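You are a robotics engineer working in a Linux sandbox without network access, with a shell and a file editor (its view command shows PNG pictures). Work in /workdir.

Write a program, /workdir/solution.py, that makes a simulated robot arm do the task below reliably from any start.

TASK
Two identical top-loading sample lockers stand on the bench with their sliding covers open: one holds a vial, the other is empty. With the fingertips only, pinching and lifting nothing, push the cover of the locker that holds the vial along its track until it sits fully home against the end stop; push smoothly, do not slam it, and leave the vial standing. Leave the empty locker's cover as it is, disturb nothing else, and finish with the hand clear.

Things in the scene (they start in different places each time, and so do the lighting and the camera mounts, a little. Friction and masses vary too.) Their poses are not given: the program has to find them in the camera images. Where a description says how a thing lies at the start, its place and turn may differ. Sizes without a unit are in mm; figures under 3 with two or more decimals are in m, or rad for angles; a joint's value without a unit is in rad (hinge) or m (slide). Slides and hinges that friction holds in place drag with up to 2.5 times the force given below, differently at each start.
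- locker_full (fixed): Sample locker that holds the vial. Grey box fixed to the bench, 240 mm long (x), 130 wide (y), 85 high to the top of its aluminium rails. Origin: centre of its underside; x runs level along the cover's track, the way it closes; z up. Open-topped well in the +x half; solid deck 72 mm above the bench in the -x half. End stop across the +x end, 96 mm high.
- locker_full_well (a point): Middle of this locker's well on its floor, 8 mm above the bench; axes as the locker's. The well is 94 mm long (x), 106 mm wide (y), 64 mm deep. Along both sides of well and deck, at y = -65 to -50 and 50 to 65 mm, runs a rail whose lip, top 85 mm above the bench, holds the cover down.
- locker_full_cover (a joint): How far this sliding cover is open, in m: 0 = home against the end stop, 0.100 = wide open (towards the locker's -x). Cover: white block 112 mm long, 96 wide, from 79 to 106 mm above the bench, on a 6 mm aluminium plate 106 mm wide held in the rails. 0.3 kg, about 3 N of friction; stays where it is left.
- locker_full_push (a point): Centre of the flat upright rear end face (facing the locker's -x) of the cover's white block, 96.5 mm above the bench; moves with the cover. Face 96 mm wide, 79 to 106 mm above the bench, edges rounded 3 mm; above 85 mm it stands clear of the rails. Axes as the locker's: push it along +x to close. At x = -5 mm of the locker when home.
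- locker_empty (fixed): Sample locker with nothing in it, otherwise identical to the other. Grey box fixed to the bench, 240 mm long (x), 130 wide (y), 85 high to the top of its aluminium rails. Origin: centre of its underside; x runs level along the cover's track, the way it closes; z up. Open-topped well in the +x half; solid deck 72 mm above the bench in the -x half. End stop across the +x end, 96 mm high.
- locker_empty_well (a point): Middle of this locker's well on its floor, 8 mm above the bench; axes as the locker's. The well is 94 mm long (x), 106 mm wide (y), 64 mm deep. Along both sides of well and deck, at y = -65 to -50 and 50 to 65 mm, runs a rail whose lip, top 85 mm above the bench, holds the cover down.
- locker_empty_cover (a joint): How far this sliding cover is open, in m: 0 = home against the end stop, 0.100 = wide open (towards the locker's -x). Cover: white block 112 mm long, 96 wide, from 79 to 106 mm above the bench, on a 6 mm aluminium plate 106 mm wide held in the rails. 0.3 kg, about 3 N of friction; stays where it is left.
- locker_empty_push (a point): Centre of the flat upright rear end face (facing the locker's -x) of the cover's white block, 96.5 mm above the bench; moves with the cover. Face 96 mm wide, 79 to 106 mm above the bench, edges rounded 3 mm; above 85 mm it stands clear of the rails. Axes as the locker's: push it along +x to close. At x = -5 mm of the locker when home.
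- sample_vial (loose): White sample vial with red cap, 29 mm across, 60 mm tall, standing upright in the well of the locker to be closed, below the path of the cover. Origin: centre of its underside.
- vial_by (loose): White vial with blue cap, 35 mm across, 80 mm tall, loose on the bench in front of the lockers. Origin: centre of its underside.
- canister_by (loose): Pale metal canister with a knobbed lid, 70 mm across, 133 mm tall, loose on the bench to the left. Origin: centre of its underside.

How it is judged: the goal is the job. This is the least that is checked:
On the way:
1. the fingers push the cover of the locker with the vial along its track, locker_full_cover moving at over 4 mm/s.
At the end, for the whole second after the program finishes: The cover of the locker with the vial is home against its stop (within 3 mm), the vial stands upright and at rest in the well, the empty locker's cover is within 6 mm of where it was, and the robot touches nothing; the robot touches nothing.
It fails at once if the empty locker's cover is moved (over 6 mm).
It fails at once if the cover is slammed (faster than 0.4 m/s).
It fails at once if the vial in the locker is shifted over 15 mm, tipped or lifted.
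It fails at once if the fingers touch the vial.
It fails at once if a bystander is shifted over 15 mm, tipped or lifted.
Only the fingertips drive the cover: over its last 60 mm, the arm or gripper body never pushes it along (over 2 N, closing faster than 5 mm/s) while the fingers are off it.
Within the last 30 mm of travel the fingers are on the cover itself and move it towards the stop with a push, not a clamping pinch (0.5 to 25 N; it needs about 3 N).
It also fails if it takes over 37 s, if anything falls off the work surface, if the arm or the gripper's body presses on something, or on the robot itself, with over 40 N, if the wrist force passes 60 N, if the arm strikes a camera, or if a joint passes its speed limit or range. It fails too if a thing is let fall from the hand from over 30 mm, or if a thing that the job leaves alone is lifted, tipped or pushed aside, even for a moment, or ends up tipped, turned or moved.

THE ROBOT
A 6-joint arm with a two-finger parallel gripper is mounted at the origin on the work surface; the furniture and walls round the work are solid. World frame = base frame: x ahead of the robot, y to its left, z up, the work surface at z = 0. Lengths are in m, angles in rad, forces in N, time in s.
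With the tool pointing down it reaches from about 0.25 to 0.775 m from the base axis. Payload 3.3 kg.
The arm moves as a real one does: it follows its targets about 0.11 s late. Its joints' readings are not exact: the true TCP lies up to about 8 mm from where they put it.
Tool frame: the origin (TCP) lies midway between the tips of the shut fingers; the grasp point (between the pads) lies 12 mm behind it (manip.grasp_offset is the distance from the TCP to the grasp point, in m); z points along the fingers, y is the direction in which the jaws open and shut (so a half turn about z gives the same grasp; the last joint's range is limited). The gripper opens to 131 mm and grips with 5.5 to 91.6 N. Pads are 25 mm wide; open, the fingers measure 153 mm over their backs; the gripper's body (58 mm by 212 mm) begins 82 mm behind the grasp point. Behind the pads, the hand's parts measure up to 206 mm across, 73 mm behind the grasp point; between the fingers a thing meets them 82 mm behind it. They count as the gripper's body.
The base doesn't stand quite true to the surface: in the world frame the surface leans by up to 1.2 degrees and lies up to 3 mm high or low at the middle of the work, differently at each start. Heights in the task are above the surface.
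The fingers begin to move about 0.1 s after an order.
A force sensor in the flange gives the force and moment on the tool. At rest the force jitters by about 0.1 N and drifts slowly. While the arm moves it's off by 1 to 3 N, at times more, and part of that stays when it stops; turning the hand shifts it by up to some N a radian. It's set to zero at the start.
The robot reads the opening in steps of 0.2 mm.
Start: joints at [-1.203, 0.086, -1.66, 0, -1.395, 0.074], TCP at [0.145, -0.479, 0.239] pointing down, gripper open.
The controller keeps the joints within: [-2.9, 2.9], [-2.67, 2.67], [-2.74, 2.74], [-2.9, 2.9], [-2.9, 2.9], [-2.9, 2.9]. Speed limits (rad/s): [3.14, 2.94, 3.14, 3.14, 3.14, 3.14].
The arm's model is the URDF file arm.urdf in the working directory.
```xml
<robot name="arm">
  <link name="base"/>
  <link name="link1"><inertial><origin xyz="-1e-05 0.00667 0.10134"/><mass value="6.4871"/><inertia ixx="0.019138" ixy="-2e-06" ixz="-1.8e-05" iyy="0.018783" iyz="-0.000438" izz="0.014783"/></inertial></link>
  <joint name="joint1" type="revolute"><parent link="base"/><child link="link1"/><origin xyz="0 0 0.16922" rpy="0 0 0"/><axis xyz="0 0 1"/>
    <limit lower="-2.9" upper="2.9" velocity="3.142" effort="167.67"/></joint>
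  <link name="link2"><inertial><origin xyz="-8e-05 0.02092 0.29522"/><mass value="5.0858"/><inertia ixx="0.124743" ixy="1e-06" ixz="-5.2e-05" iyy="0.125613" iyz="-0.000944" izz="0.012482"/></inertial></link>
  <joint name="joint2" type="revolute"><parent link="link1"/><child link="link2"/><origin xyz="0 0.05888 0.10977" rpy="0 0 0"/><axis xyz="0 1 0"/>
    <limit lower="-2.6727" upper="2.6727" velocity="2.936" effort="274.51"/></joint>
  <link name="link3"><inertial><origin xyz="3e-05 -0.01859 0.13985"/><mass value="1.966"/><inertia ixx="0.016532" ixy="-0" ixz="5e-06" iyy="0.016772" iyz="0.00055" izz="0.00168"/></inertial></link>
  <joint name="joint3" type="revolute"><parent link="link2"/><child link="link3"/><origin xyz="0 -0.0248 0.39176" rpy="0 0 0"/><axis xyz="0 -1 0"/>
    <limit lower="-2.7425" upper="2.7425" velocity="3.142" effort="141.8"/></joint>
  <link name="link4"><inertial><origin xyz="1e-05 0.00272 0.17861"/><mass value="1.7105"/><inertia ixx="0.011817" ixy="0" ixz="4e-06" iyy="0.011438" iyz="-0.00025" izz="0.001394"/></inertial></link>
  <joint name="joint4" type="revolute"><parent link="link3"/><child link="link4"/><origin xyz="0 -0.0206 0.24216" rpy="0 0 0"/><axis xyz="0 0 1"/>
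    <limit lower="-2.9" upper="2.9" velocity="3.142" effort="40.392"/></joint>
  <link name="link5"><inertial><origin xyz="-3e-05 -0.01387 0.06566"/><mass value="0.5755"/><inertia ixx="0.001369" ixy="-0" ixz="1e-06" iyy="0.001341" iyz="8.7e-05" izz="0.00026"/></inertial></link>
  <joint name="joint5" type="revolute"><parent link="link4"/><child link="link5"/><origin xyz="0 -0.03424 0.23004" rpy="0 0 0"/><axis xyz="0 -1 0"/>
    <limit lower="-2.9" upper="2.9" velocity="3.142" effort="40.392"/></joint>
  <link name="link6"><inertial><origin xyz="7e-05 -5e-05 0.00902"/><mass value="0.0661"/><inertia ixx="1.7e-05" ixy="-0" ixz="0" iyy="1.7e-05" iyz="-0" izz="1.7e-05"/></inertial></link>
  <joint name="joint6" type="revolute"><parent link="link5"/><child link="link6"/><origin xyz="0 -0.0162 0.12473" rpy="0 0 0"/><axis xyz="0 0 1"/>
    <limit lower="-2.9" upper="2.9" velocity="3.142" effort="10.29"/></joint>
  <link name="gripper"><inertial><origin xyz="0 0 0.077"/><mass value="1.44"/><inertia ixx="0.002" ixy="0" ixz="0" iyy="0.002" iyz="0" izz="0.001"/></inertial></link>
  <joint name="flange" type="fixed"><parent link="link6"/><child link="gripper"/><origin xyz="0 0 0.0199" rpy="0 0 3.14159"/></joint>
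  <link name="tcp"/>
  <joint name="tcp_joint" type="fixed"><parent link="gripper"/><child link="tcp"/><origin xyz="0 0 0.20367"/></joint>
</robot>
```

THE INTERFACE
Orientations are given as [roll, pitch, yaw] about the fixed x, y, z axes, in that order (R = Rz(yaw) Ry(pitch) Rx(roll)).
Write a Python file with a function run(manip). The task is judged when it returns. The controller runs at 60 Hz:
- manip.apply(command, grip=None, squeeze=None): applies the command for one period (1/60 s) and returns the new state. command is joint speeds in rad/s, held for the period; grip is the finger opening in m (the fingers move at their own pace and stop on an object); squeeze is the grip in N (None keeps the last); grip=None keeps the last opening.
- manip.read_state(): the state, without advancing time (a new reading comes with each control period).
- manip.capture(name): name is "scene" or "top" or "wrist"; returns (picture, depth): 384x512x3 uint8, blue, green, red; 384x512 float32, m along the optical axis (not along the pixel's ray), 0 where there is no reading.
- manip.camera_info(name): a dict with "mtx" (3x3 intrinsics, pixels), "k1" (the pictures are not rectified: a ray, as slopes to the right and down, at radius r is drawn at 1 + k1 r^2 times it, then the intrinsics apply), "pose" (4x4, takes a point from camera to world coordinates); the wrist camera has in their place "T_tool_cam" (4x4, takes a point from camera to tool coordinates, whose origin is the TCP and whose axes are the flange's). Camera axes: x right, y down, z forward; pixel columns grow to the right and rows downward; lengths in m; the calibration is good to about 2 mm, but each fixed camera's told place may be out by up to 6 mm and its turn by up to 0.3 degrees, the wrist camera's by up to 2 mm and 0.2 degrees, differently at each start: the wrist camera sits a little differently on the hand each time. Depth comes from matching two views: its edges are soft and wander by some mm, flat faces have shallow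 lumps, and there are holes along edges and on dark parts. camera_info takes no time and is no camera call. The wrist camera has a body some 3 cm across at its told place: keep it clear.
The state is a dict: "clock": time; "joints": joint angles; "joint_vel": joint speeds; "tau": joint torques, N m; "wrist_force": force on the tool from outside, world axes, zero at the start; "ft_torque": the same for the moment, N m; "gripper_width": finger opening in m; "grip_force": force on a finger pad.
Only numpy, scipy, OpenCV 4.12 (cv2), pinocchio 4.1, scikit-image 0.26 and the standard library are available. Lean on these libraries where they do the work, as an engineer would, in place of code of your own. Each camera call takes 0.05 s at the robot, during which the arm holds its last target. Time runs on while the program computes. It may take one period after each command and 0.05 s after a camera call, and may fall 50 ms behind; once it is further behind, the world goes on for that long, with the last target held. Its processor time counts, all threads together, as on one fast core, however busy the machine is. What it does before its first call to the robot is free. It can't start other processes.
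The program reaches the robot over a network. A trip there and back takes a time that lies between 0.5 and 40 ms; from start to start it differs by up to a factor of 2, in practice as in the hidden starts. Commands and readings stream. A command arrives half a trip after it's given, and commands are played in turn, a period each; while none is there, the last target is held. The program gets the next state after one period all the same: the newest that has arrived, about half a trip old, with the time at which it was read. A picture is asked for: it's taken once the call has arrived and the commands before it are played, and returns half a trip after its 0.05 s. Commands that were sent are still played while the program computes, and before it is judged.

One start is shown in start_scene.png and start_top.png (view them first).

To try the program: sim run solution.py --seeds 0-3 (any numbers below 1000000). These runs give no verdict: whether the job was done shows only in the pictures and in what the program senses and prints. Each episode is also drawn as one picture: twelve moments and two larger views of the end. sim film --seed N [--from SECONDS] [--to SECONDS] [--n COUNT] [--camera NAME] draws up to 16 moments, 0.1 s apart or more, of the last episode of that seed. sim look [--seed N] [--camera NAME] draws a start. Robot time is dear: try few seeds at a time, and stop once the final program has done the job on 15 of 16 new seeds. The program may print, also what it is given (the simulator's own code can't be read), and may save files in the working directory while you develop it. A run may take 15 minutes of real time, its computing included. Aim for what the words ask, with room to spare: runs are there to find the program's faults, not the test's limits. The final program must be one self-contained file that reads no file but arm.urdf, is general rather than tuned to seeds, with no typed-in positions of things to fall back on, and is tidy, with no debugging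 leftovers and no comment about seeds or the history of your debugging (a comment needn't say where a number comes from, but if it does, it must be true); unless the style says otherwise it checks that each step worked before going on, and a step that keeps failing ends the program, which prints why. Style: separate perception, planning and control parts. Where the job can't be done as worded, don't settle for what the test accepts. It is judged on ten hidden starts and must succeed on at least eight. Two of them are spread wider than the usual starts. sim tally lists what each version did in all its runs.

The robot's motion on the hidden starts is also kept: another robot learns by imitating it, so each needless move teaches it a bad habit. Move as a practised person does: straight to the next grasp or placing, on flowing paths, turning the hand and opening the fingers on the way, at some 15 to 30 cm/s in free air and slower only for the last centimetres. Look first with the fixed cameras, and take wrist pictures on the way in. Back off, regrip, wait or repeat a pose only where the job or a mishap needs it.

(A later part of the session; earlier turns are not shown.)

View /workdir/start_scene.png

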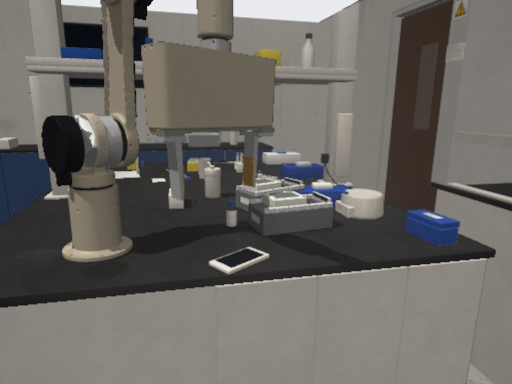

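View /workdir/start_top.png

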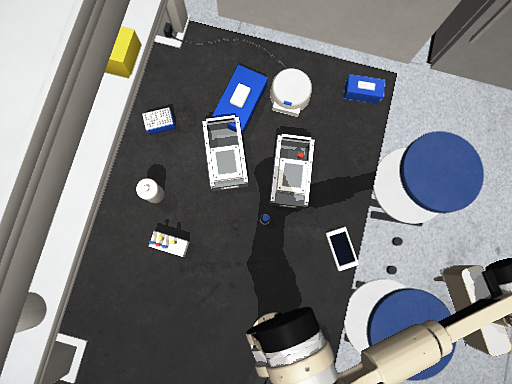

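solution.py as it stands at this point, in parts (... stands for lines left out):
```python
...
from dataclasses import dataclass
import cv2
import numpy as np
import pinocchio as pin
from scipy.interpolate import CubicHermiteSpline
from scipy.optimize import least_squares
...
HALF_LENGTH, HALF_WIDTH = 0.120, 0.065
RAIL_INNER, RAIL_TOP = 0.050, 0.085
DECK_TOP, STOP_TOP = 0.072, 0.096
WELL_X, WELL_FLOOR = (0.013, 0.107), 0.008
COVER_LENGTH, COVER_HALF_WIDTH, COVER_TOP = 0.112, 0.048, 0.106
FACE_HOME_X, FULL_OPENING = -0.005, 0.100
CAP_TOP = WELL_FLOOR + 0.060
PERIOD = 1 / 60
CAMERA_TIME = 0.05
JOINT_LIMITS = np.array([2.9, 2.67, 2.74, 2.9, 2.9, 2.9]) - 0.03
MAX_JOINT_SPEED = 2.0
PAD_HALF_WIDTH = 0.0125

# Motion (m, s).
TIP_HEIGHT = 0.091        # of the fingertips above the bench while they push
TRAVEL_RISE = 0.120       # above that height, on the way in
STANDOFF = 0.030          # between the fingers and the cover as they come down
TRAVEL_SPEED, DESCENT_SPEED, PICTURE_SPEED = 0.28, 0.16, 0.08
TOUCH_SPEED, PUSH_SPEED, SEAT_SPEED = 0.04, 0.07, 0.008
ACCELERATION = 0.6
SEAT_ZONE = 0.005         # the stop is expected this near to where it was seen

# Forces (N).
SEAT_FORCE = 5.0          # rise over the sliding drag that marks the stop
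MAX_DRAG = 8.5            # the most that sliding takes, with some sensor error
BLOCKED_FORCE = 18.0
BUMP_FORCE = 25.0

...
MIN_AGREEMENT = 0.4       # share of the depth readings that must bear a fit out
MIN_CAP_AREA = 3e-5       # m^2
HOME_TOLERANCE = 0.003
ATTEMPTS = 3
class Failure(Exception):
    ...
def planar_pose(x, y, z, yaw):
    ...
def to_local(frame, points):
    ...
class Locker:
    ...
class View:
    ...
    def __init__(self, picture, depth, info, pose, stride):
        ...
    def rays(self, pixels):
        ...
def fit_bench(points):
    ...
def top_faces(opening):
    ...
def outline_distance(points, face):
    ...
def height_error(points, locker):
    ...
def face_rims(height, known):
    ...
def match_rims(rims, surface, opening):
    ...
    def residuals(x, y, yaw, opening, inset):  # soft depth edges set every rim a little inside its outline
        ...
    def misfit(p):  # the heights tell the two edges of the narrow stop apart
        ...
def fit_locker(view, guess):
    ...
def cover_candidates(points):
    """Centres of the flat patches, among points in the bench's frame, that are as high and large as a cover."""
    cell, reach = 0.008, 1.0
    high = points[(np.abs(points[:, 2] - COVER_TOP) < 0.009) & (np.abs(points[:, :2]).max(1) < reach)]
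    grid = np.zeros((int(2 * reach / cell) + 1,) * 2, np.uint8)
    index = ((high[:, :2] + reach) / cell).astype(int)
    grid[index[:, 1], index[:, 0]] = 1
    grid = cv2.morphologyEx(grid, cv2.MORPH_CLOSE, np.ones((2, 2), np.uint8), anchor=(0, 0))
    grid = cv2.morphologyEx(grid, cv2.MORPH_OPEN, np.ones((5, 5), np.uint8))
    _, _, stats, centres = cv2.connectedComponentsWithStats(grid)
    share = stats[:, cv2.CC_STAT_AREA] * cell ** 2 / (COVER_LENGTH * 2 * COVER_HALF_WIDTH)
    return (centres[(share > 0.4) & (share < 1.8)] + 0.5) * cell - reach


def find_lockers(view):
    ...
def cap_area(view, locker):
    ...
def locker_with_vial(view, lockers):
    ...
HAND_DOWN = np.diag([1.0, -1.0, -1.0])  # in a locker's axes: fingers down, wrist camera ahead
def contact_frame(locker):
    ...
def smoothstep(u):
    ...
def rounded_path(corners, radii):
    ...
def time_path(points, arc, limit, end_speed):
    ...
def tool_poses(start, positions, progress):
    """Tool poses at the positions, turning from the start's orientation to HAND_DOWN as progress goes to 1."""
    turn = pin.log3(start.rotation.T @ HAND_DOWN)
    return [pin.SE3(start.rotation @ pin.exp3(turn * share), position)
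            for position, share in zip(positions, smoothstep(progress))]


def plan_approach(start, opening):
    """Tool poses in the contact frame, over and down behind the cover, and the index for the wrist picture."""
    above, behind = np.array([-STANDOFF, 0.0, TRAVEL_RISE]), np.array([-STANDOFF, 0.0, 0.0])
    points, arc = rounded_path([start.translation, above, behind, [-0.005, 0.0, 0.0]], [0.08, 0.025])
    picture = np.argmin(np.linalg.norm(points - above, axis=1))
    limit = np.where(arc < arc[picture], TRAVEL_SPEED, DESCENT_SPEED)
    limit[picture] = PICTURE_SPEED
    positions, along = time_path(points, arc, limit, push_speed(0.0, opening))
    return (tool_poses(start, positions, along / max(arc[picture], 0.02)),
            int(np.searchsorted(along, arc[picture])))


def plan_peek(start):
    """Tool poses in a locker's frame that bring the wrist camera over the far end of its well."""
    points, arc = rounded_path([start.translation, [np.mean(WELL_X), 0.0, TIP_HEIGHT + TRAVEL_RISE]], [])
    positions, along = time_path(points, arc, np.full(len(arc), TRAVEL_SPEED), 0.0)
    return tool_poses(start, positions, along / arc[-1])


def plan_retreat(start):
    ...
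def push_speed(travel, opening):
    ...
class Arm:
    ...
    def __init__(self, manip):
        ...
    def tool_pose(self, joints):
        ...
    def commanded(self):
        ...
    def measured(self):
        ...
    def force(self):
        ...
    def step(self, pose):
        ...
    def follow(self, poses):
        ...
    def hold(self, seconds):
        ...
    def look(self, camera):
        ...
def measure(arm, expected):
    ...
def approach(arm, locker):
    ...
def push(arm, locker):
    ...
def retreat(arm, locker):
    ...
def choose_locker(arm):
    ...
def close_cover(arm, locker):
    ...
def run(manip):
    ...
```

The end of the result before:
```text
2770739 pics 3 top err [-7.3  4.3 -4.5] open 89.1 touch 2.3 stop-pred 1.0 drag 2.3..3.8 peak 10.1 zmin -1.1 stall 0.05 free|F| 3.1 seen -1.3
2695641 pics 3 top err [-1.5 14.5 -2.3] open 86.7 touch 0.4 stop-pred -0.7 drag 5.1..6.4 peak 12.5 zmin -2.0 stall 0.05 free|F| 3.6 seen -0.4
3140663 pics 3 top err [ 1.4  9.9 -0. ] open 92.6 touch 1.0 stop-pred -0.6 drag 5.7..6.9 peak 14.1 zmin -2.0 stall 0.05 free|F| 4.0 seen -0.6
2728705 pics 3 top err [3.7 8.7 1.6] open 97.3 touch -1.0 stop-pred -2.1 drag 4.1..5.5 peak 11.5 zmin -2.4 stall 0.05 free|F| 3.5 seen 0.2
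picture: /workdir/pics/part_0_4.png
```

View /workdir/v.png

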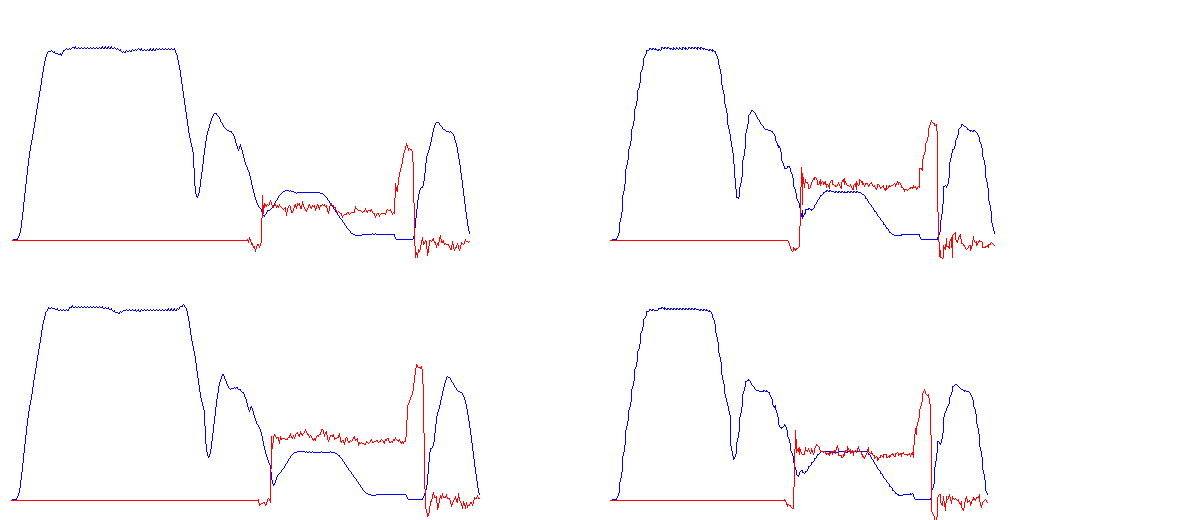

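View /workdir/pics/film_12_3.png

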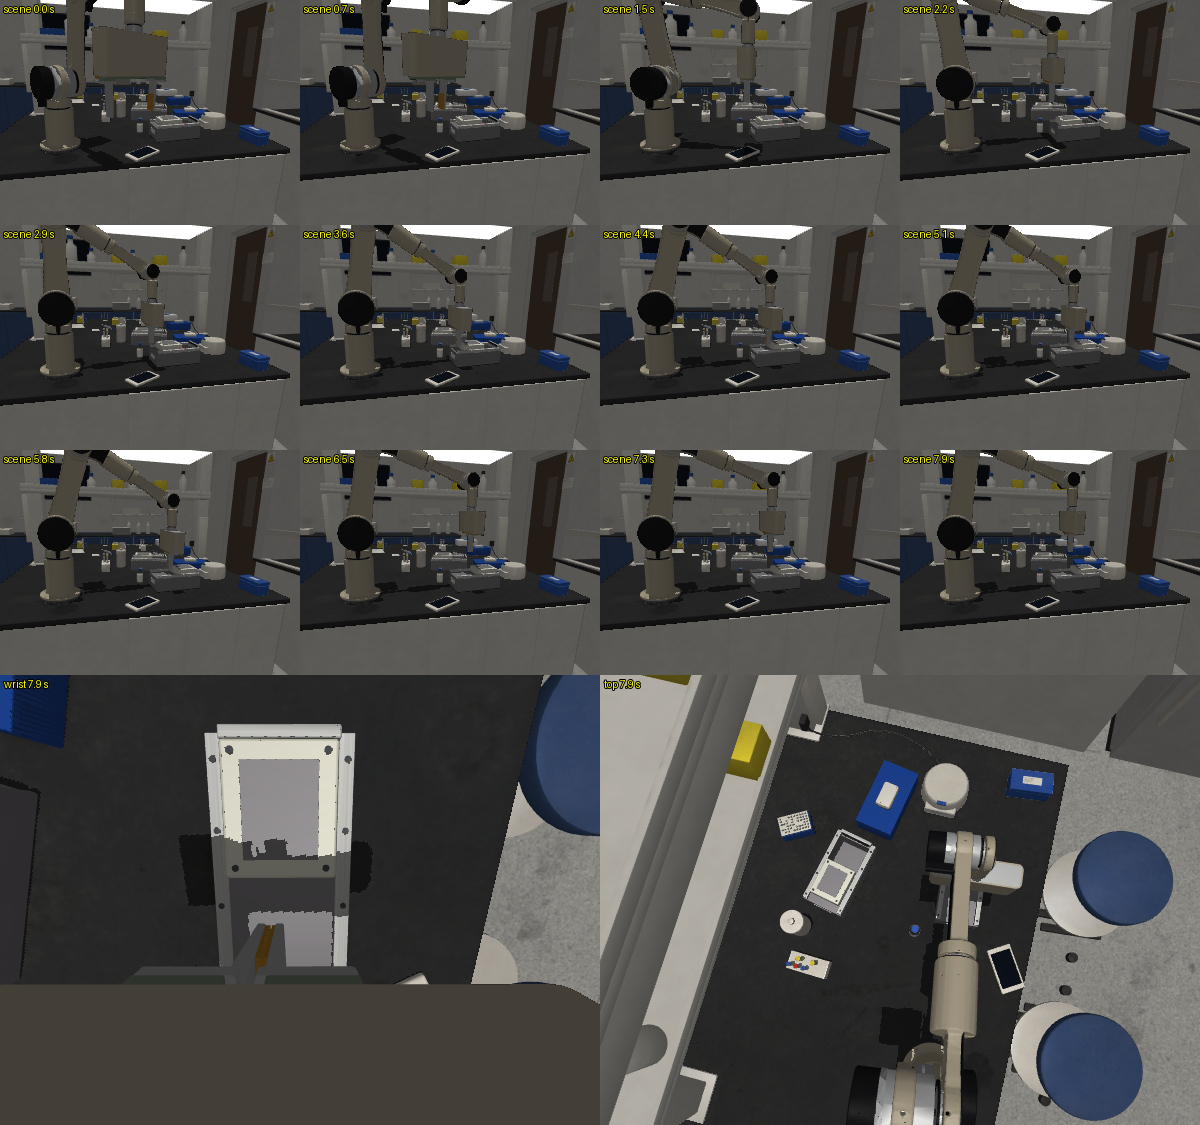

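```bash
cd /workdir; sed -i 's/np.ones((2, 2), np.uint8), anchor=(0, 0))/np.ones((3, 3), np.uint8))/' solution.py
cat > t4.py <<'E'
import solution as S
from solution import *
import pickle,glob,itertools
o=cv2.connectedComponentsWithStats
def cc(g):
    r=o(g);print((r[2][1:,4]*.008**2/.112/.096).round(2),end=' ');return r
cv2.connectedComponentsWithStats=cc
for f in sorted(glob.glob('data/p_*')):
    (im,dp),info=pickle.load(open(f,'rb'))['top'];print([round(k.agreement,2) for k in find_lockers(View(im,dp,info,pin.SE3(info['pose']),1))])
class M:
    def __init__(s): s.q=np.array([-1.203,0.086,-1.66,0,-1.395,0.074]);s.vm=0;s.qm=np.zeros(6)
    def read_state(s): return dict(joints=s.q,wrist_force=np.zeros(3))
    def apply(s,v,**k): s.q=s.q+v/60;s.vm=max(s.vm,abs(v).max());s.qm=np.maximum(s.qm,abs(s.q));return s.read_state()
w=0;qm=np.zeros(6)
for x,y,yaw in itertools.product((.45,.72),(-.33,0,.33),(-90,-50,0,50,90)):
    m=M();a=Arm(m);L=Locker(planar_pose(x,y,0,np.radians(yaw)),.09);c=contact_frame(L)
    try:
        P,_=plan_approach(c.actInv(a.commanded),.09);a.follow(c*p for p in P);push(a,L);a.follow(c*p for p in plan_retreat(c.actInv(a.commanded)))
    except Failure as e: print(x,y,yaw,e)
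    w=max(w,m.vm);qm=np.maximum(qm,m.qm)
print(w,qm)
E
python3 t4.py
cat solution.py > dev2.py; cat >> dev2.py <<'E'

locker_with_vial = lambda v, l: None
_push = push
_n = []
def push(arm, locker):
    _n.append(1)
    if len(_n) > 1: return _push(arm, locker)
    _push(arm, Locker(locker.frame * planar_pose(-0.023, 0, 0, 0), locker.opening - 0.023))
    return True
E
cat wrap.txt >> dev2.py; sim run dev2.py --seeds 4
```

```text
[0.87 0.92] [np.float64(0.65), np.float64(0.64)]
[0.86 0.76] [np.float64(0.63), np.float64(0.57)]
[0.83 0.85] [np.float64(0.66), np.float64(0.65)]
[1.01 0.79] [np.float64(0.69), np.float64(0.66)]
[0.83 0.92] [np.float64(0.65), np.float64(0.63)]
[0.98 0.91] [np.float64(0.66), np.float64(0.6)]
0.45 -0.33 50 the arm cannot follow the path
0.45 -0.33 90 the arm cannot follow the path
0.72 0.33 -90 the arm cannot follow the path
2.0 [1.20290997e+00 1.38905114e+00 2.30996829e+00 3.47441157e-04
 1.90568202e+00 2.43225817e+00]
seed 4: ran (16.4 s, 0.21 s of it while the program computed)
  peaks (forces smoothed over 0.04 s; joint_speed as a share of its limit): {'wrist_N': 12.46, 'joint_speed': 0.25}
  printed:
    Not home yet: stop felt: True, gap seen: 7.6 mm.
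    Cover home: stop felt, gap seen -1.0 mm.
    id 3140663
seed 4 drawn, picture: /workdir/pics/film_13_4.png
1 run
```

```bash
cd /workdir; python3 - <<'E'
s=open('solution.py').read()
s=s.replace('ACCELERATION = 0.6\n','ACCELERATION = 0.6\nTURN_RATE = 0.9           # rad/s, mean over a move\n')
s=s.replace('''def plan_approach(''','''def travel_speed(start, distance):
    """The speed in free air that leaves the hand time to turn to HAND_DOWN within the distance."""
    turn = np.linalg.norm(pin.log3(start.rotation.T @ HAND_DOWN))
    return min(TRAVEL_SPEED, TURN_RATE * max(distance, 0.02) / max(turn, 1e-3))


def plan_approach(''')
s=s.replace('arc < arc[picture], TRAVEL_SPEED,','arc < arc[picture], travel_speed(start, arc[picture]),').replace('np.full(len(arc), TRAVEL_SPEED)','np.full(len(arc), travel_speed(start, arc[-1]))')
open('solution.py','w').write(s)
E
python3 t4.py | tail -4; cat solution.py; awk 'length>120' solution.py
```

```text
0.72 -0.33 90 the arm cannot follow the path
0.72 0.33 -90 the arm cannot follow the path
2.0 [1.20290997e+00 1.28063760e+00 2.30996829e+00 3.47441157e-04
 1.90568202e+00 2.43225817e+00]
"""Push home the sliding cover of the sample locker that holds the vial.

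The top camera finds both lockers and the vial's red cap. The hand sweeps to the rear of that
locker's cover, shutting its fingers and taking a wrist picture on the way, pushes the cover until
it feels the end stop, lifts away and checks the result with the wrist camera.
"""
from dataclasses import dataclass

import cv2
import numpy as np
import pinocchio as pin
from scipy.interpolate import CubicHermiteSpline
from scipy.optimize import least_squares

# Locker geometry in the locker's frame (m).
HALF_LENGTH, HALF_WIDTH = 0.120, 0.065
RAIL_INNER, RAIL_TOP = 0.050, 0.085
DECK_TOP, STOP_TOP = 0.072, 0.096
WELL_X, WELL_FLOOR = (0.013, 0.107), 0.008
COVER_LENGTH, COVER_HALF_WIDTH, COVER_TOP = 0.112, 0.048, 0.106
FACE_HOME_X, FULL_OPENING = -0.005, 0.100
CAP_TOP = WELL_FLOOR + 0.060


# Robot.
PERIOD = 1 / 60
CAMERA_TIME = 0.05
JOINT_LIMITS = np.array([2.9, 2.67, 2.74, 2.9, 2.9, 2.9]) - 0.03
MAX_JOINT_SPEED = 2.0
PAD_HALF_WIDTH = 0.0125

# Motion (m, s).
TIP_HEIGHT = 0.091        # of the fingertips above the bench while they push
TRAVEL_RISE = 0.120       # above that height, on the way in
STANDOFF = 0.030          # between the fingers and the cover as they come down
TRAVEL_SPEED, DESCENT_SPEED, PICTURE_SPEED = 0.28, 0.16, 0.08
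TOUCH_SPEED, PUSH_SPEED, SEAT_SPEED = 0.04, 0.07, 0.008
ACCELERATION = 0.6
TURN_RATE = 0.9           # rad/s, mean over a move
SEAT_ZONE = 0.005         # the stop is expected this near to where it was seen

# Forces (N).
SEAT_FORCE = 5.0          # rise over the sliding drag that marks the stop
MAX_DRAG = 8.5            # the most that sliding takes, with some sensor error
BLOCKED_FORCE = 18.0
BUMP_FORCE = 25.0

# Checks.
MIN_AGREEMENT = 0.4       # share of the depth readings that must bear a fit out
MIN_CAP_AREA = 3e-5       # m^2
HOME_TOLERANCE = 0.003
ATTEMPTS = 3


class Failure(Exception):
    """A step did not work; the message says why."""


# ---------------------------------------------------------------- perception

def planar_pose(x, y, z, yaw):
    return pin.SE3(pin.rpy.rpyToMatrix(0.0, 0.0, yaw), np.array([x, y, z], float))


def to_local(frame, points):
    return (points - frame.translation) @ frame.rotation


@dataclass
class Locker:
    frame: pin.SE3
    opening: float
    agreement: float = 0.0  # share of the depth readings that bear the fit out


class View:
    """One colour and depth picture, with the camera's pose in the world and a world point per depth pixel."""

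    def __init__(self, picture, depth, info, pose, stride):
        self.picture, self.info, self.pose = picture, info, pose
        rows, columns = np.mgrid[:depth.shape[0]:stride, :depth.shape[1]:stride]
        depth = depth[::stride, ::stride]
        rays = self.rays(np.c_[columns.ravel(), rows.ravel()]).reshape(*depth.shape, 3)
        self.points = pose.translation + rays * depth[..., None]
        self.valid = depth > 0

    def rays(self, pixels):
        """World directions through pixels (column, row), of unit length along the optical axis."""
        slopes = cv2.undistortPoints(np.asarray(pixels, float).reshape(-1, 1, 2), self.info["mtx"],
                                     np.array([self.info["k1"], 0.0, 0.0, 0.0])).reshape(-1, 2)
        return np.c_[slopes, np.ones(len(slopes))] @ self.pose.rotation.T


def fit_bench(points):
    """A frame on the bench's surface, with z along its normal."""
    near = points[(np.abs(points[:, 2]) < 0.03) & (np.hypot(points[:, 0], points[:, 1]) < 0.9)]
    if len(near) < 500:
        raise Failure("the bench is not in view")
    design = np.c_[near[:, :2], np.ones(len(near))]
    keep = np.ones(len(near), bool)
    for band in (0.012, 0.007, 0.005, 0.005):
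        plane = np.linalg.lstsq(design[keep], near[keep, 2], rcond=None)[0]
        keep = np.abs(design @ plane - near[:, 2]) < band
    tilt = pin.Quaternion.FromTwoVectors(np.array([0.0, 0.0, 1.0]), np.array([-plane[0], -plane[1], 1.0]))
    return pin.SE3(tilt.matrix(), np.array([0.0, 0.0, plane[2]]))


def top_faces(opening):
    """A locker's level faces, lowest first, each as (height, x from, x to, |y| from, |y| to)."""
    face = FACE_HOME_X - opening
    return [(DECK_TOP, -HALF_LENGTH, WELL_X[0], -HALF_WIDTH, HALF_WIDTH),
            (RAIL_TOP, -HALF_LENGTH, HALF_LENGTH, RAIL_INNER, HALF_WIDTH),
            (STOP_TOP, WELL_X[1], HALF_LENGTH, -RAIL_INNER, RAIL_INNER),
            (COVER_TOP, face, face + COVER_LENGTH, -COVER_HALF_WIDTH, COVER_HALF_WIDTH)]


def outline_distance(points, face):
    """How far points lie outside (+) or inside (-) a face's outline, seen from above."""
    _, x_from, x_to, y_from, y_to = face
    x, y = points[:, 0], np.abs(points[:, 1])
    return np.maximum(np.maximum(x_from - x, x - x_to), np.maximum(y_from - y, y - y_to))


def height_error(points, locker):
    """How far world points lie above or below the locker, or the bench round it."""
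    local = to_local(locker.frame, points)
    expected = np.zeros(len(local))
    for face in top_faces(locker.opening):
        expected[outline_distance(local, face) < 0] = face[0]
    return np.abs(local[:, 2] - expected)


def face_rims(height, known):
    """For each top face, a mask of the pixels where a surface at its height falls away."""
    small, large = np.ones((3, 3), np.uint8), np.ones((5, 5), np.uint8)
    highest_near = cv2.dilate(height, large)
    rims = []
    for top, *_ in top_faces(0.0):
        on_face = height > top - 0.006
        filled = cv2.morphologyEx(on_face.astype(np.uint8), cv2.MORPH_CLOSE, small)
        rims.append(on_face & (cv2.erode(filled, small) == 0) & (np.abs(highest_near - top) < 0.006) & known)
    return rims


def match_rims(rims, surface, opening):
    """The shift (x, y), turn and opening that lay a locker on rim and surface points, given a rough opening."""
    def residuals(x, y, yaw, opening, inset):  # soft depth edges set every rim a little inside its outline
        frame = planar_pose(x, y, 0.0, yaw)
        return np.concatenate([outline_distance(to_local(frame, rim), face) + inset
                               for rim, face in zip(rims, top_faces(opening))])

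    def misfit(p):  # the heights tell the two edges of the narrow stop apart
        heights = height_error(surface, Locker(planar_pose(p[0], p[1], 0.0, p[2]), p[3]))
        return np.minimum(np.abs(residuals(*p)), 0.005).mean() + np.minimum(heights, 0.01).mean()

    # The cover's broad outline comes first: from there the narrow rails and stop cannot be mismatched.
    y, yaw, opening, inset = least_squares(
        lambda p: residuals(0.0, *p)[-len(rims[-1]):], [0.0, 0.0, opening, 0.002],
        loss="soft_l1", f_scale=0.002, x_scale=[0.01, 0.2, 0.01, 0.002], ftol=1e-3).x
    start = min(([x, y, yaw, opening + x, inset] for x in np.arange(-0.03, 0.031, 0.003)), key=misfit)
    return least_squares(lambda p: residuals(*p), start, loss="cauchy", f_scale=0.002,
                         x_scale=[0.01, 0.01, 0.2, 0.01, 0.002], ftol=1e-4).x[:4]


def fit_locker(view, guess):
    """A locker's place, turn, height and opening from the rims of its faces; None if they do not fit."""
    local = to_local(guess.frame, view.points)
    near = (view.valid & (np.abs(local[..., 0]) < HALF_LENGTH + 0.04)
            & (np.abs(local[..., 1]) < HALF_WIDTH + 0.04) & (local[..., 2] < COVER_TOP + 0.035))
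    points = local[near]
    on_cover = points[outline_distance(points, top_faces(guess.opening)[-1]) < -0.015]
    if len(on_cover) < 50:
        return None
    lift = np.median(on_cover[:, 2]) - COVER_TOP
    height = np.where(view.valid, local[..., 2] - lift, 0.0).astype(np.float32)
    by_the_hand = cv2.dilate((height > COVER_TOP + 0.04).astype(np.uint8), np.ones((9, 9), np.uint8)) > 0
    rims = [local[rim] for rim in face_rims(height, near & ~by_the_hand)]
    if len(rims[-1]) < 30:
        return None
    x, y, yaw, opening = match_rims(rims, points[::len(points) // 2000 + 1] - [0.0, 0.0, lift], guess.opening)
    if not -0.015 < opening < FULL_OPENING + 0.025:
        return None
    locker = Locker(guess.frame * planar_pose(x, y, lift, yaw), opening)

    points = view.points[near]
    within = np.all(np.abs(to_local(locker.frame, points)[:, :2]) < [HALF_LENGTH, HALF_WIDTH], axis=1)
    locker.agreement = np.sum(height_error(points[within], locker) < 0.011) / max(within.sum(), 1)
    return locker if locker.agreement > MIN_AGREEMENT else None


def cover_candidates(points):
    """Centres of the flat patches, among points in the bench's frame, that are as high and large as a cover."""
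    cell, reach = 0.008, 1.0
    high = points[(np.abs(points[:, 2] - COVER_TOP) < 0.009) & (np.abs(points[:, :2]).max(1) < reach)]
    grid = np.zeros((int(2 * reach / cell) + 1,) * 2, np.uint8)
    index = ((high[:, :2] + reach) / cell).astype(int)
    grid[index[:, 1], index[:, 0]] = 1
    grid = cv2.morphologyEx(grid, cv2.MORPH_CLOSE, np.ones((3, 3), np.uint8))
    grid = cv2.morphologyEx(grid, cv2.MORPH_OPEN, np.ones((5, 5), np.uint8))
    _, _, stats, centres = cv2.connectedComponentsWithStats(grid)
    share = stats[:, cv2.CC_STAT_AREA] * cell ** 2 / (COVER_LENGTH * 2 * COVER_HALF_WIDTH)
    return (centres[(share > 0.4) & (share < 1.8)] + 0.5) * cell - reach


def find_lockers(view):
    """The (at most two) lockers that a view from above shows, best fit first."""
    points = view.points[::2, ::2][view.valid[::2, ::2]]
    bench = fit_bench(points[::3])
    on_bench = to_local(bench, points)
    found = []
    for centre in cover_candidates(on_bench):
        near = (np.linalg.norm(on_bench[:, :2] - centre, axis=1) < 0.19) & (on_bench[:, 2] < 0.15)
        sample = points[near][::near.sum() // 800 + 1]
        guesses = [Locker(bench * planar_pose(*centre, 0.0, yaw)
                          * planar_pose(opening - FACE_HOME_X - COVER_LENGTH / 2, 0.0, 0.0, 0.0), opening)
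                   for yaw in np.radians(np.arange(0, 360, 6)) for opening in (0.05, 0.07, 0.09)]
        guess = min(guesses, key=lambda g: np.minimum(height_error(sample, g), 0.03).sum())
        found.append(fit_locker(view, guess))
    return sorted(filter(None, found), key=lambda locker: -locker.agreement)[:2]


def cap_area(view, locker):
    """Area of red, in m^2, that the view shows in a locker's well at the height of the vial's cap."""
    hue, saturation, value = cv2.split(cv2.cvtColor(view.picture, cv2.COLOR_BGR2HSV))
    rows, columns = np.nonzero(((hue < 9) | (hue > 170)) & (saturation > 110) & (value > 45))
    if len(rows) == 0:
        return 0.0
    rays = view.rays(np.c_[columns, rows]) @ locker.frame.rotation
    eye = to_local(locker.frame, view.pose.translation)
    depth = (CAP_TOP - eye[2]) / rays[:, 2]
    x, y, _ = (eye + rays * depth[:, None]).T
    inside = (x > WELL_X[0] - 0.01) & (x < WELL_X[1]) & (np.abs(y) < RAIL_INNER)
    return np.sum((depth[inside] / view.info["mtx"][0, 0]) ** 2)


def locker_with_vial(view, lockers):
    """The one locker in whose well the red cap shows, or None."""
    areas = sorted(((cap_area(view, locker), i) for i, locker in enumerate(lockers)), reverse=True)
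    if not areas or areas[0][0] < MIN_CAP_AREA or (len(areas) > 1 and areas[1][0] > areas[0][0] / 3):
        return None
    return lockers[areas[0][1]]


# ---------------------------------------------------------------- planning

HAND_DOWN = np.diag([1.0, -1.0, -1.0])  # in a locker's axes: fingers down, wrist camera ahead


def contact_frame(locker):
    """Where the TCP is when the fingers meet the cover, with the locker's axes."""
    return locker.frame * planar_pose(FACE_HOME_X - locker.opening - PAD_HALF_WIDTH, 0.0, TIP_HEIGHT, 0.0)


def smoothstep(u):
    u = np.clip(u, 0.0, 1.0)
    return u * u * (3 - 2 * u)


def rounded_path(corners, radii):
    """Points about 1 mm apart along a polyline with its inner corners rounded, and their arc lengths."""
    corners = np.array(corners, float)
    u = np.linspace(0.0, 1.0, 60)[:, None]
    points = [corners[:1]]
    for before, corner, after, radius in zip(corners, corners[1:], corners[2:], radii):
        entry, leave = (corner + (end - corner) * min(radius / max(np.linalg.norm(end - corner), 1e-6), 0.9)
                        for end in (before, after))
        points.append((1 - u) ** 2 * entry + 2 * u * (1 - u) * corner + u ** 2 * leave)
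    points = np.vstack(points + [corners[-1:]])
    length = np.r_[0.0, np.cumsum(np.linalg.norm(np.diff(points, axis=0), axis=1))]
    arc = np.linspace(0.0, length[-1], int(length[-1] / 0.001) + 3)
    return np.column_stack([np.interp(arc, length, axis) for axis in points.T]), arc


def time_path(points, arc, limit, end_speed):
    """Positions and arc lengths, one per period, from rest and within the speed limit at each point."""
    step = arc[1]
    curvature = np.linalg.norm(np.gradient(np.gradient(points, step, axis=0), step, axis=0), axis=1)
    square = np.minimum(np.square(limit), 1.5 * ACCELERATION / np.maximum(curvature, 1e-6))
    square[0], square[-1] = 0.0, end_speed ** 2
    gain = 2 * ACCELERATION * arc
    square = np.minimum.accumulate(square - gain) + gain
    square = np.minimum.accumulate((square + gain)[::-1])[::-1] - gain
    speed = np.sqrt(np.maximum(square, 0.0))
    times = np.r_[0.0, np.cumsum(2 * step / (speed[1:] + speed[:-1]))]
    along = CubicHermiteSpline(times, arc, speed)(np.linspace(0.0, times[-1], int(times[-1] / PERIOD) + 2)[1:])
    return np.column_stack([np.interp(along, arc, axis) for axis in points.T]), along


def tool_poses(start, positions, progress):
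    """Tool poses at the positions, turning from the start's orientation to HAND_DOWN as progress goes to 1."""
    turn = pin.log3(start.rotation.T @ HAND_DOWN)
    return [pin.SE3(start.rotation @ pin.exp3(turn * share), position)
            for position, share in zip(positions, smoothstep(progress))]


def travel_speed(start, distance):
    """The speed in free air that leaves the hand time to turn to HAND_DOWN within the distance."""
    turn = np.linalg.norm(pin.log3(start.rotation.T @ HAND_DOWN))
    return min(TRAVEL_SPEED, TURN_RATE * max(distance, 0.02) / max(turn, 1e-3))


def plan_approach(start, opening):
    """Tool poses in the contact frame, over and down behind the cover, and the index for the wrist picture."""
    above, behind = np.array([-STANDOFF, 0.0, TRAVEL_RISE]), np.array([-STANDOFF, 0.0, 0.0])
    points, arc = rounded_path([start.translation, above, behind, [-0.005, 0.0, 0.0]], [0.08, 0.025])
    picture = np.argmin(np.linalg.norm(points - above, axis=1))
    limit = np.where(arc < arc[picture], travel_speed(start, arc[picture]), DESCENT_SPEED)
    limit[picture] = PICTURE_SPEED
    positions, along = time_path(points, arc, limit, push_speed(0.0, opening))
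    return (tool_poses(start, positions, along / max(arc[picture], 0.02)),
            int(np.searchsorted(along, arc[picture])))


def plan_peek(start):
    """Tool poses in a locker's frame that bring the wrist camera over the far end of its well."""
    points, arc = rounded_path([start.translation, [np.mean(WELL_X), 0.0, TIP_HEIGHT + TRAVEL_RISE]], [])
    positions, along = time_path(points, arc, np.full(len(arc), travel_speed(start, arc[-1])), 0.0)
    return tool_poses(start, positions, along / arc[-1])


def plan_retreat(start):
    """Tool poses in the contact frame that back off the cover and rise clear of it."""
    back = start.translation - [0.015, 0.0, 0.0]
    points, arc = rounded_path([start.translation, back, [back[0], back[1], TRAVEL_RISE - 0.02]], [0.012])
    positions, _ = time_path(points, arc, np.full(len(arc), DESCENT_SPEED), 0.0)
    return [pin.SE3(start.rotation, position) for position in positions]


def push_speed(travel, opening):
    """Speed after so much travel from first contact: gentle at the touch, creeping near the stop."""
    speeding_up = TOUCH_SPEED + (PUSH_SPEED - TOUCH_SPEED) * smoothstep((travel - 0.003) / 0.015)
    slowing_down = np.sqrt(SEAT_SPEED ** 2 + 2 * 0.12 * max(opening - SEAT_ZONE - travel, 0.0))
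    return min(speeding_up, slowing_down)


# ---------------------------------------------------------------- control

class Arm:
    """Streams tool poses to the joints, and takes pictures."""

    def __init__(self, manip):
        self.model = pin.buildModelFromUrdf("arm.urdf")
        self.data = self.model.createData()
        self.tcp = self.model.getFrameId("tcp")
        self.manip = manip
        self.state = manip.read_state()
        self.target = np.array(self.state["joints"], float)

    def tool_pose(self, joints):
        pin.framesForwardKinematics(self.model, self.data, joints)
        return self.data.oMf[self.tcp].copy()

    @property
    def commanded(self):
        return self.tool_pose(self.target)

    @property
    def measured(self):
        return self.tool_pose(np.asarray(self.state["joints"]))

    @property
    def force(self):
        return np.array(self.state["wrist_force"])

    def step(self, pose):
        """Move the target to a nearby tool pose in one period, with the fingers shut."""
        error = pin.log6(self.commanded.actInv(pose)).vector
        if np.linalg.norm(error[:3]) > 0.03:
            raise Failure("the arm cannot follow the path")
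        jacobian = pin.computeFrameJacobian(self.model, self.data, self.target, self.tcp, pin.LOCAL)
        speeds = np.linalg.solve(jacobian.T @ jacobian + 1e-5 * np.eye(6), jacobian.T @ error) / PERIOD
        speeds /= max(1.0, np.abs(speeds).max() / MAX_JOINT_SPEED)
        if np.any(np.abs(self.target + speeds * PERIOD) > JOINT_LIMITS):
            raise Failure("the path leaves a joint's range")
        self.target = self.target + speeds * PERIOD
        self.state = self.manip.apply(speeds, grip=0.0, squeeze=6.0)

    def follow(self, poses):
        """Run through tool poses in free air."""
        for pose in poses:
            self.step(pose)
            if np.linalg.norm(self.force) > BUMP_FORCE:
                raise Failure("the hand met something on its way")

    def hold(self, seconds):
        for _ in range(round(seconds / PERIOD)):
            self.state = self.manip.apply(np.zeros(6))

    def look(self, camera):
        before = self.state
        picture, depth = self.manip.capture(camera)
        self.state = after = self.manip.read_state()
        info = self.manip.camera_info(camera)
        if "pose" in info:
            return View(picture, depth, info, pin.SE3(np.array(info["pose"])), stride=1)
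        # The arm may be moving: use the joints as they were when the picture was taken.
        history = CubicHermiteSpline([before["clock"], after["clock"]], [before["joints"], after["joints"]],
                                     [before["joint_vel"], after["joint_vel"]])
        tool = self.tool_pose(history(max(after["clock"] - CAMERA_TIME, before["clock"])))
        return View(picture, depth, info, tool * pin.SE3(np.array(info["T_tool_cam"])), stride=2)


def measure(arm, expected):
    """A locker as the wrist camera sees it from where the hand is."""
    for _ in range(ATTEMPTS):
        locker = fit_locker(arm.look("wrist"), expected)
        if locker is not None:
            return locker
    raise Failure("the wrist camera does not find the locker where it should be")


def approach(arm, locker):
    """Bring the fingertips up behind the cover; returns the locker as the wrist camera saw it on the way."""
    coarse = contact_frame(locker)
    poses, picture = plan_approach(coarse.actInv(arm.commanded), locker.opening)
    arm.follow(coarse * pose for pose in poses[:picture])
    refined = measure(arm, locker)
    fine, descent = contact_frame(refined), poses[picture:]
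    arm.follow(pin.SE3.Interpolate(coarse, fine, float(smoothstep(2 * (i + 1) / len(descent)))) * pose
               for i, pose in enumerate(descent))
    return refined


def push(arm, locker):
    """Push along the track until the force rises; returns whether that was where the stop should be."""
    frame = contact_frame(locker)
    axis = frame.rotation[:, 0]
    travel = frame.actInv(arm.commanded).translation[0]
    unloaded = arm.force
    forces = []
    while travel < locker.opening + 3 * SEAT_ZONE:
        travel += push_speed(travel, locker.opening) * PERIOD
        arm.step(frame * pin.SE3(HAND_DOWN, np.array([travel, 0.0, 0.0])))
        load = unloaded - arm.force
        forces.append(load @ axis)
        near_stop = travel > locker.opening - 2 * SEAT_ZONE
        if near_stop and forces[-1] > max(np.median(forces[-45:]) + SEAT_FORCE, MAX_DRAG):
            return True
        if np.linalg.norm(load) > BLOCKED_FORCE:
            return near_stop
    return False


def retreat(arm, locker):
    """Lift the hand clear; returns the locker as the wrist camera then sees it."""
    frame = contact_frame(locker)
    travel = frame.actInv(arm.measured).translation[0]
    arm.follow(frame * pose for pose in plan_retreat(frame.actInv(arm.commanded)))
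    arm.hold(0.1)
    return measure(arm, Locker(locker.frame, max(locker.opening - travel, 0.0)))


# ---------------------------------------------------------------- task

def choose_locker(arm):
    """The locker with the vial: by the top camera, or by looking into the wells if that cannot tell."""
    for _ in range(ATTEMPTS):
        view = arm.look("top")
        lockers = find_lockers(view)
        locker = locker_with_vial(view, lockers)
        if locker is not None:
            return locker
    for locker in sorted(lockers, key=lambda each: np.linalg.norm(each.frame.actInv(arm.commanded).translation)):
        arm.follow(locker.frame * pose for pose in plan_peek(locker.frame.actInv(arm.commanded)))
        if cap_area(arm.look("wrist"), locker) > MIN_CAP_AREA:
            return locker
    raise Failure(f"no vial shows in the {len(lockers)} lockers found")


def close_cover(arm, locker):
    """Push until the stop has been felt and the cover is seen to be home."""
    for _ in range(ATTEMPTS):
        locker = approach(arm, locker)
        felt_stop = push(arm, locker)
        locker = retreat(arm, locker)
        if felt_stop and locker.opening < HOME_TOLERANCE:
            return locker
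        print(f"Not home yet: stop felt: {felt_stop}, gap seen: {1000 * locker.opening:.1f} mm.")
    raise Failure("the cover does not go home")


def run(manip):
    arm = Arm(manip)
    try:
        locker = close_cover(arm, choose_locker(arm))
        print(f"Cover home: stop felt, gap seen {1000 * locker.opening:.1f} mm.")
    except Failure as failure:
        print(f"Stopped: {failure}.")
```

```bash
cd /workdir; python3 - <<'E'
s=open('solution.py').read()
s=s.replace('0.060\n\n\n# Robot','0.060\n\n# Robot')
open('solution.py','w').write(s)
E
sim run solution.py --seeds 100-107
```

```text
seed 100: ran (9.23 s, 0.1 s of it while the program computed)
  peaks (forces smoothed over 0.04 s; joint_speed as a share of its limit): {'wrist_N': 11.97, 'joint_speed': 0.26}
  printed:
    Cover home: stop felt, gap seen -0.2 mm.
seed 101: ran (8.01 s, 0.12 s of it while the program computed)
  peaks (forces smoothed over 0.04 s; joint_speed as a share of its limit): {'wrist_N': 11.6, 'joint_speed': 0.28}
  printed:
    Cover home: stop felt, gap seen -1.8 mm.
seed 102: ran (8.58 s, 0.08 s of it while the program computed)
  peaks (forces smoothed over 0.04 s; joint_speed as a share of its limit): {'wrist_N': 12.55, 'joint_speed': 0.33}
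  printed:
    Cover home: stop felt, gap seen -0.8 mm.
seed 103: ran (7.81 s, 0.09 s of it while the program computed)
  peaks (forces smoothed over 0.04 s; joint_speed as a share of its limit): {'wrist_N': 14.1, 'joint_speed': 0.24}
  printed:
    Cover home: stop felt, gap seen -1.5 mm.
seed 104: ran (9.42 s, 0.09 s of it while the program computed)
  peaks (forces smoothed over 0.04 s; joint_speed as a share of its limit): {'wrist_N': 14.55, 'joint_speed': 0.26}
  printed:
    Cover home: stop felt, gap seen 0.3 mm.
seed 105: ran (8.83 s, 0.08 s of it while the program computed)
  peaks (forces smoothed over 0.04 s; joint_speed as a share of its limit): {'wrist_N': 13.5, 'joint_speed': 0.26}
  printed:
    Cover home: stop felt, gap seen -1.3 mm.
seed 106: ran (7.47 s, 0.07 s of it while the program computed)
  peaks (forces smoothed over 0.04 s; joint_speed as a share of its limit): {'wrist_N': 12.46, 'joint_speed': 0.28}
  printed:
    Cover home: stop felt, gap seen -0.2 mm.
seed 107: ran (8.57 s, 0.12 s of it while the program computed)
  peaks (forces smoothed over 0.04 s; joint_speed as a share of its limit): {'wrist_N': 11.78, 'joint_speed': 0.25}
  printed:
    Cover home: stop felt, gap seen -0.1 mm.
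seed 100 drawn, picture: /workdir/pics/film_21_100.png
seed 101 drawn, picture: /workdir/pics/film_21_101.png
seed 102 drawn, picture: /workdir/pics/film_21_102.png
seed 103 drawn, picture: /workdir/pics/film_21_103.png
seed 104 drawn, picture: /workdir/pics/film_21_104.png
seed 105 drawn, picture: /workdir/pics/film_21_105.png
seed 106 drawn, picture: /workdir/pics/film_21_106.png
seed 107 drawn, picture: /workdir/pics/film_21_107.png
8 run
```

```bash
cd /workdir; sim run solution.py --seeds 108-115; sim tally; sim look --seed 100 --camera top
```

```text
seed 108: ran (8.87 s, 0.12 s of it while the program computed)
  peaks (forces smoothed over 0.04 s; joint_speed as a share of its limit): {'wrist_N': 11.97, 'joint_speed': 0.25}
  printed:
    Cover home: stop felt, gap seen -0.6 mm.
seed 109: ran (7.42 s, 0.12 s of it while the program computed)
  peaks (forces smoothed over 0.04 s; joint_speed as a share of its limit): {'wrist_N': 11.55, 'joint_speed': 0.23}
  printed:
    Cover home: stop felt, gap seen -0.8 mm.
seed 110: ran (7.97 s, 0.26 s of it while the program computed)
  peaks (forces smoothed over 0.04 s; joint_speed as a share of its limit): {'wrist_N': 11.98, 'joint_speed': 0.28}
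  printed:
    Cover home: stop felt, gap seen -0.4 mm.
seed 111: ran (8.87 s, 0.12 s of it while the program computed)
  peaks (forces smoothed over 0.04 s; joint_speed as a share of its limit): {'wrist_N': 14.96, 'joint_speed': 0.28}
  printed:
    Cover home: stop felt, gap seen -0.8 mm.
seed 112: ran (9.19 s, 0.07 s of it while the program computed)
  peaks (forces smoothed over 0.04 s; joint_speed as a share of its limit): {'wrist_N': 14.2, 'joint_speed': 0.29}
  printed:
    Cover home: stop felt, gap seen -1.1 mm.
seed 113: ran (7.98 s, 0.08 s of it while the program computed)
  peaks (forces smoothed over 0.04 s; joint_speed as a share of its limit): {'wrist_N': 14.59, 'joint_speed': 0.27}
  printed:
    Cover home: stop felt, gap seen -1.9 mm.
seed 114: ran (7.45 s, 0.13 s of it while the program computed)
  peaks (forces smoothed over 0.04 s; joint_speed as a share of its limit): {'wrist_N': 11.41, 'joint_speed': 0.27}
  printed:
    Cover home: stop felt, gap seen -0.3 mm.
seed 115: ran (7.34 s, 0.12 s of it while the program computed)
  peaks (forces smoothed over 0.04 s; joint_speed as a share of its limit): {'wrist_N': 12.13, 'joint_speed': 0.23}
  printed:
    Cover home: stop felt, gap seen -1.2 mm.
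seed 108 drawn, picture: /workdir/pics/film_29_108.png
seed 109 drawn, picture: /workdir/pics/film_29_109.png
seed 110 drawn, picture: /workdir/pics/film_29_110.png
seed 111 drawn, picture: /workdir/pics/film_29_111.png
seed 112 drawn, picture: /workdir/pics/film_29_112.png
seed 113 drawn, picture: /workdir/pics/film_29_113.png
seed 114 drawn, picture: /workdir/pics/film_29_114.png
seed 115 drawn, picture: /workdir/pics/film_29_115.png
8 run
version 1, probe.py: 6 runs, on seeds 0-5; peak wrist force 0 N, highest fall 0 mm, largest shift of a thing to be left alone 0 mm
version 2, dev.py: 2 runs, on seeds 0-1; peak wrist force 11 N, highest fall 0 mm, largest shift of a thing to be left alone 0 mm
version 3, dev.py: 4 runs, on seeds 2-5; peak wrist force 16 N, highest fall 0 mm, largest shift of a thing to be left alone 0 mm
version 4, dev2.py: 1 runs, on seeds 4; peak wrist force 12 N, highest fall 0 mm, largest shift of a thing to be left alone 0 mm
version 5, solution.py as it stands: 16 runs, on seeds 100-115; peak wrist force 15 N, highest fall 0 mm, largest shift of a thing to be left alone 0 mm
picture: /workdir/pics/look_1.png
```

```bash
cd /workdir; python3 - <<'E'
import cv2,glob,numpy as np
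T=[]
for s in range(100,116):
    im=cv2.imread(glob.glob(f'pics/film_*_{s}.png')[0]);b=im[675:]
    t=np.hstack([b[20:320,190:390],b[70:370,740:1040]]).copy();cv2.putText(t,str(s),(2,290),0,.6,(0,255,255),2);T.append(t)
cv2.imwrite('v.png',np.vstack([np.hstack(T[i:i+4]) for i in range(0,16,4)]))
E
```

View /workdir/v.png

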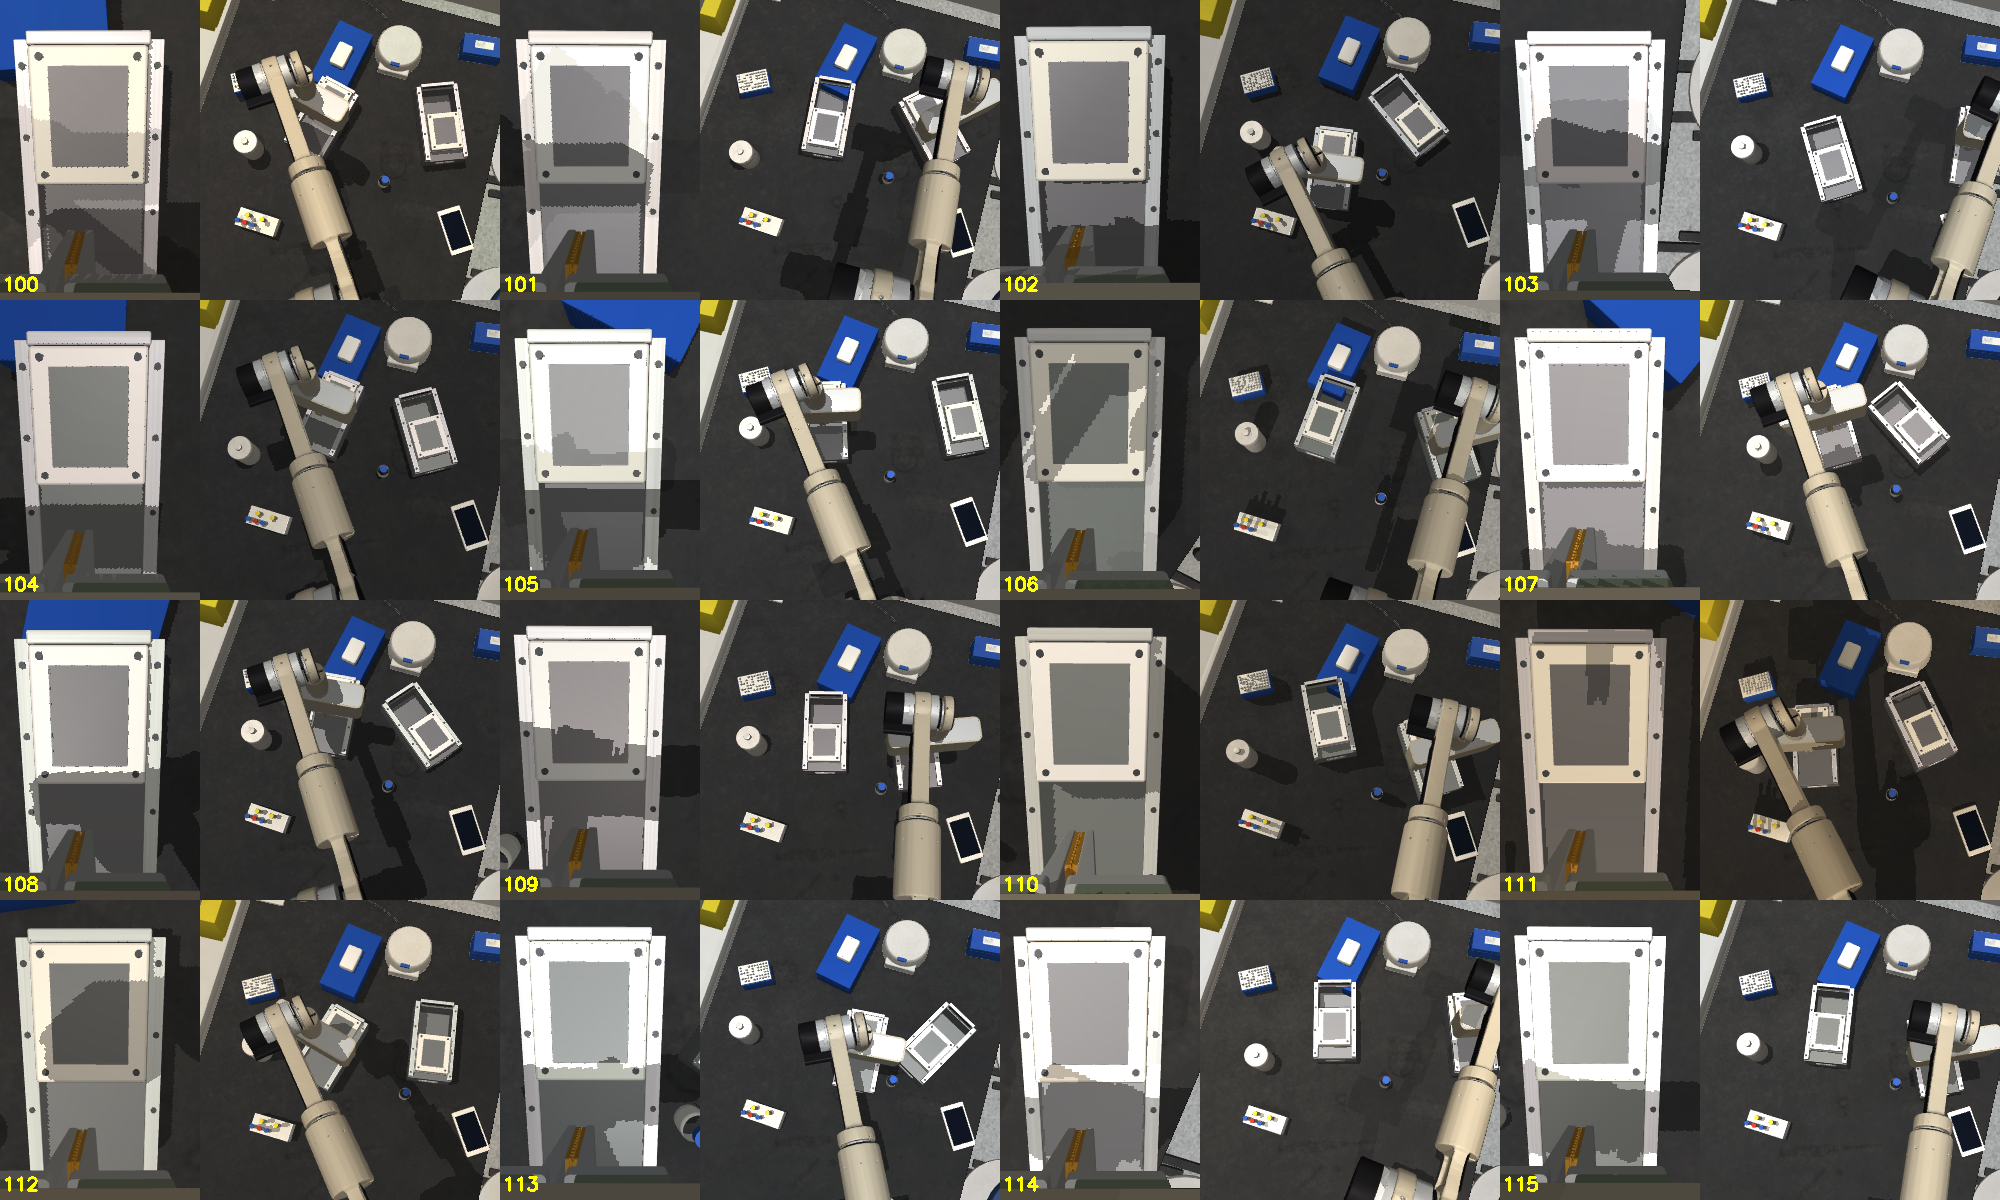

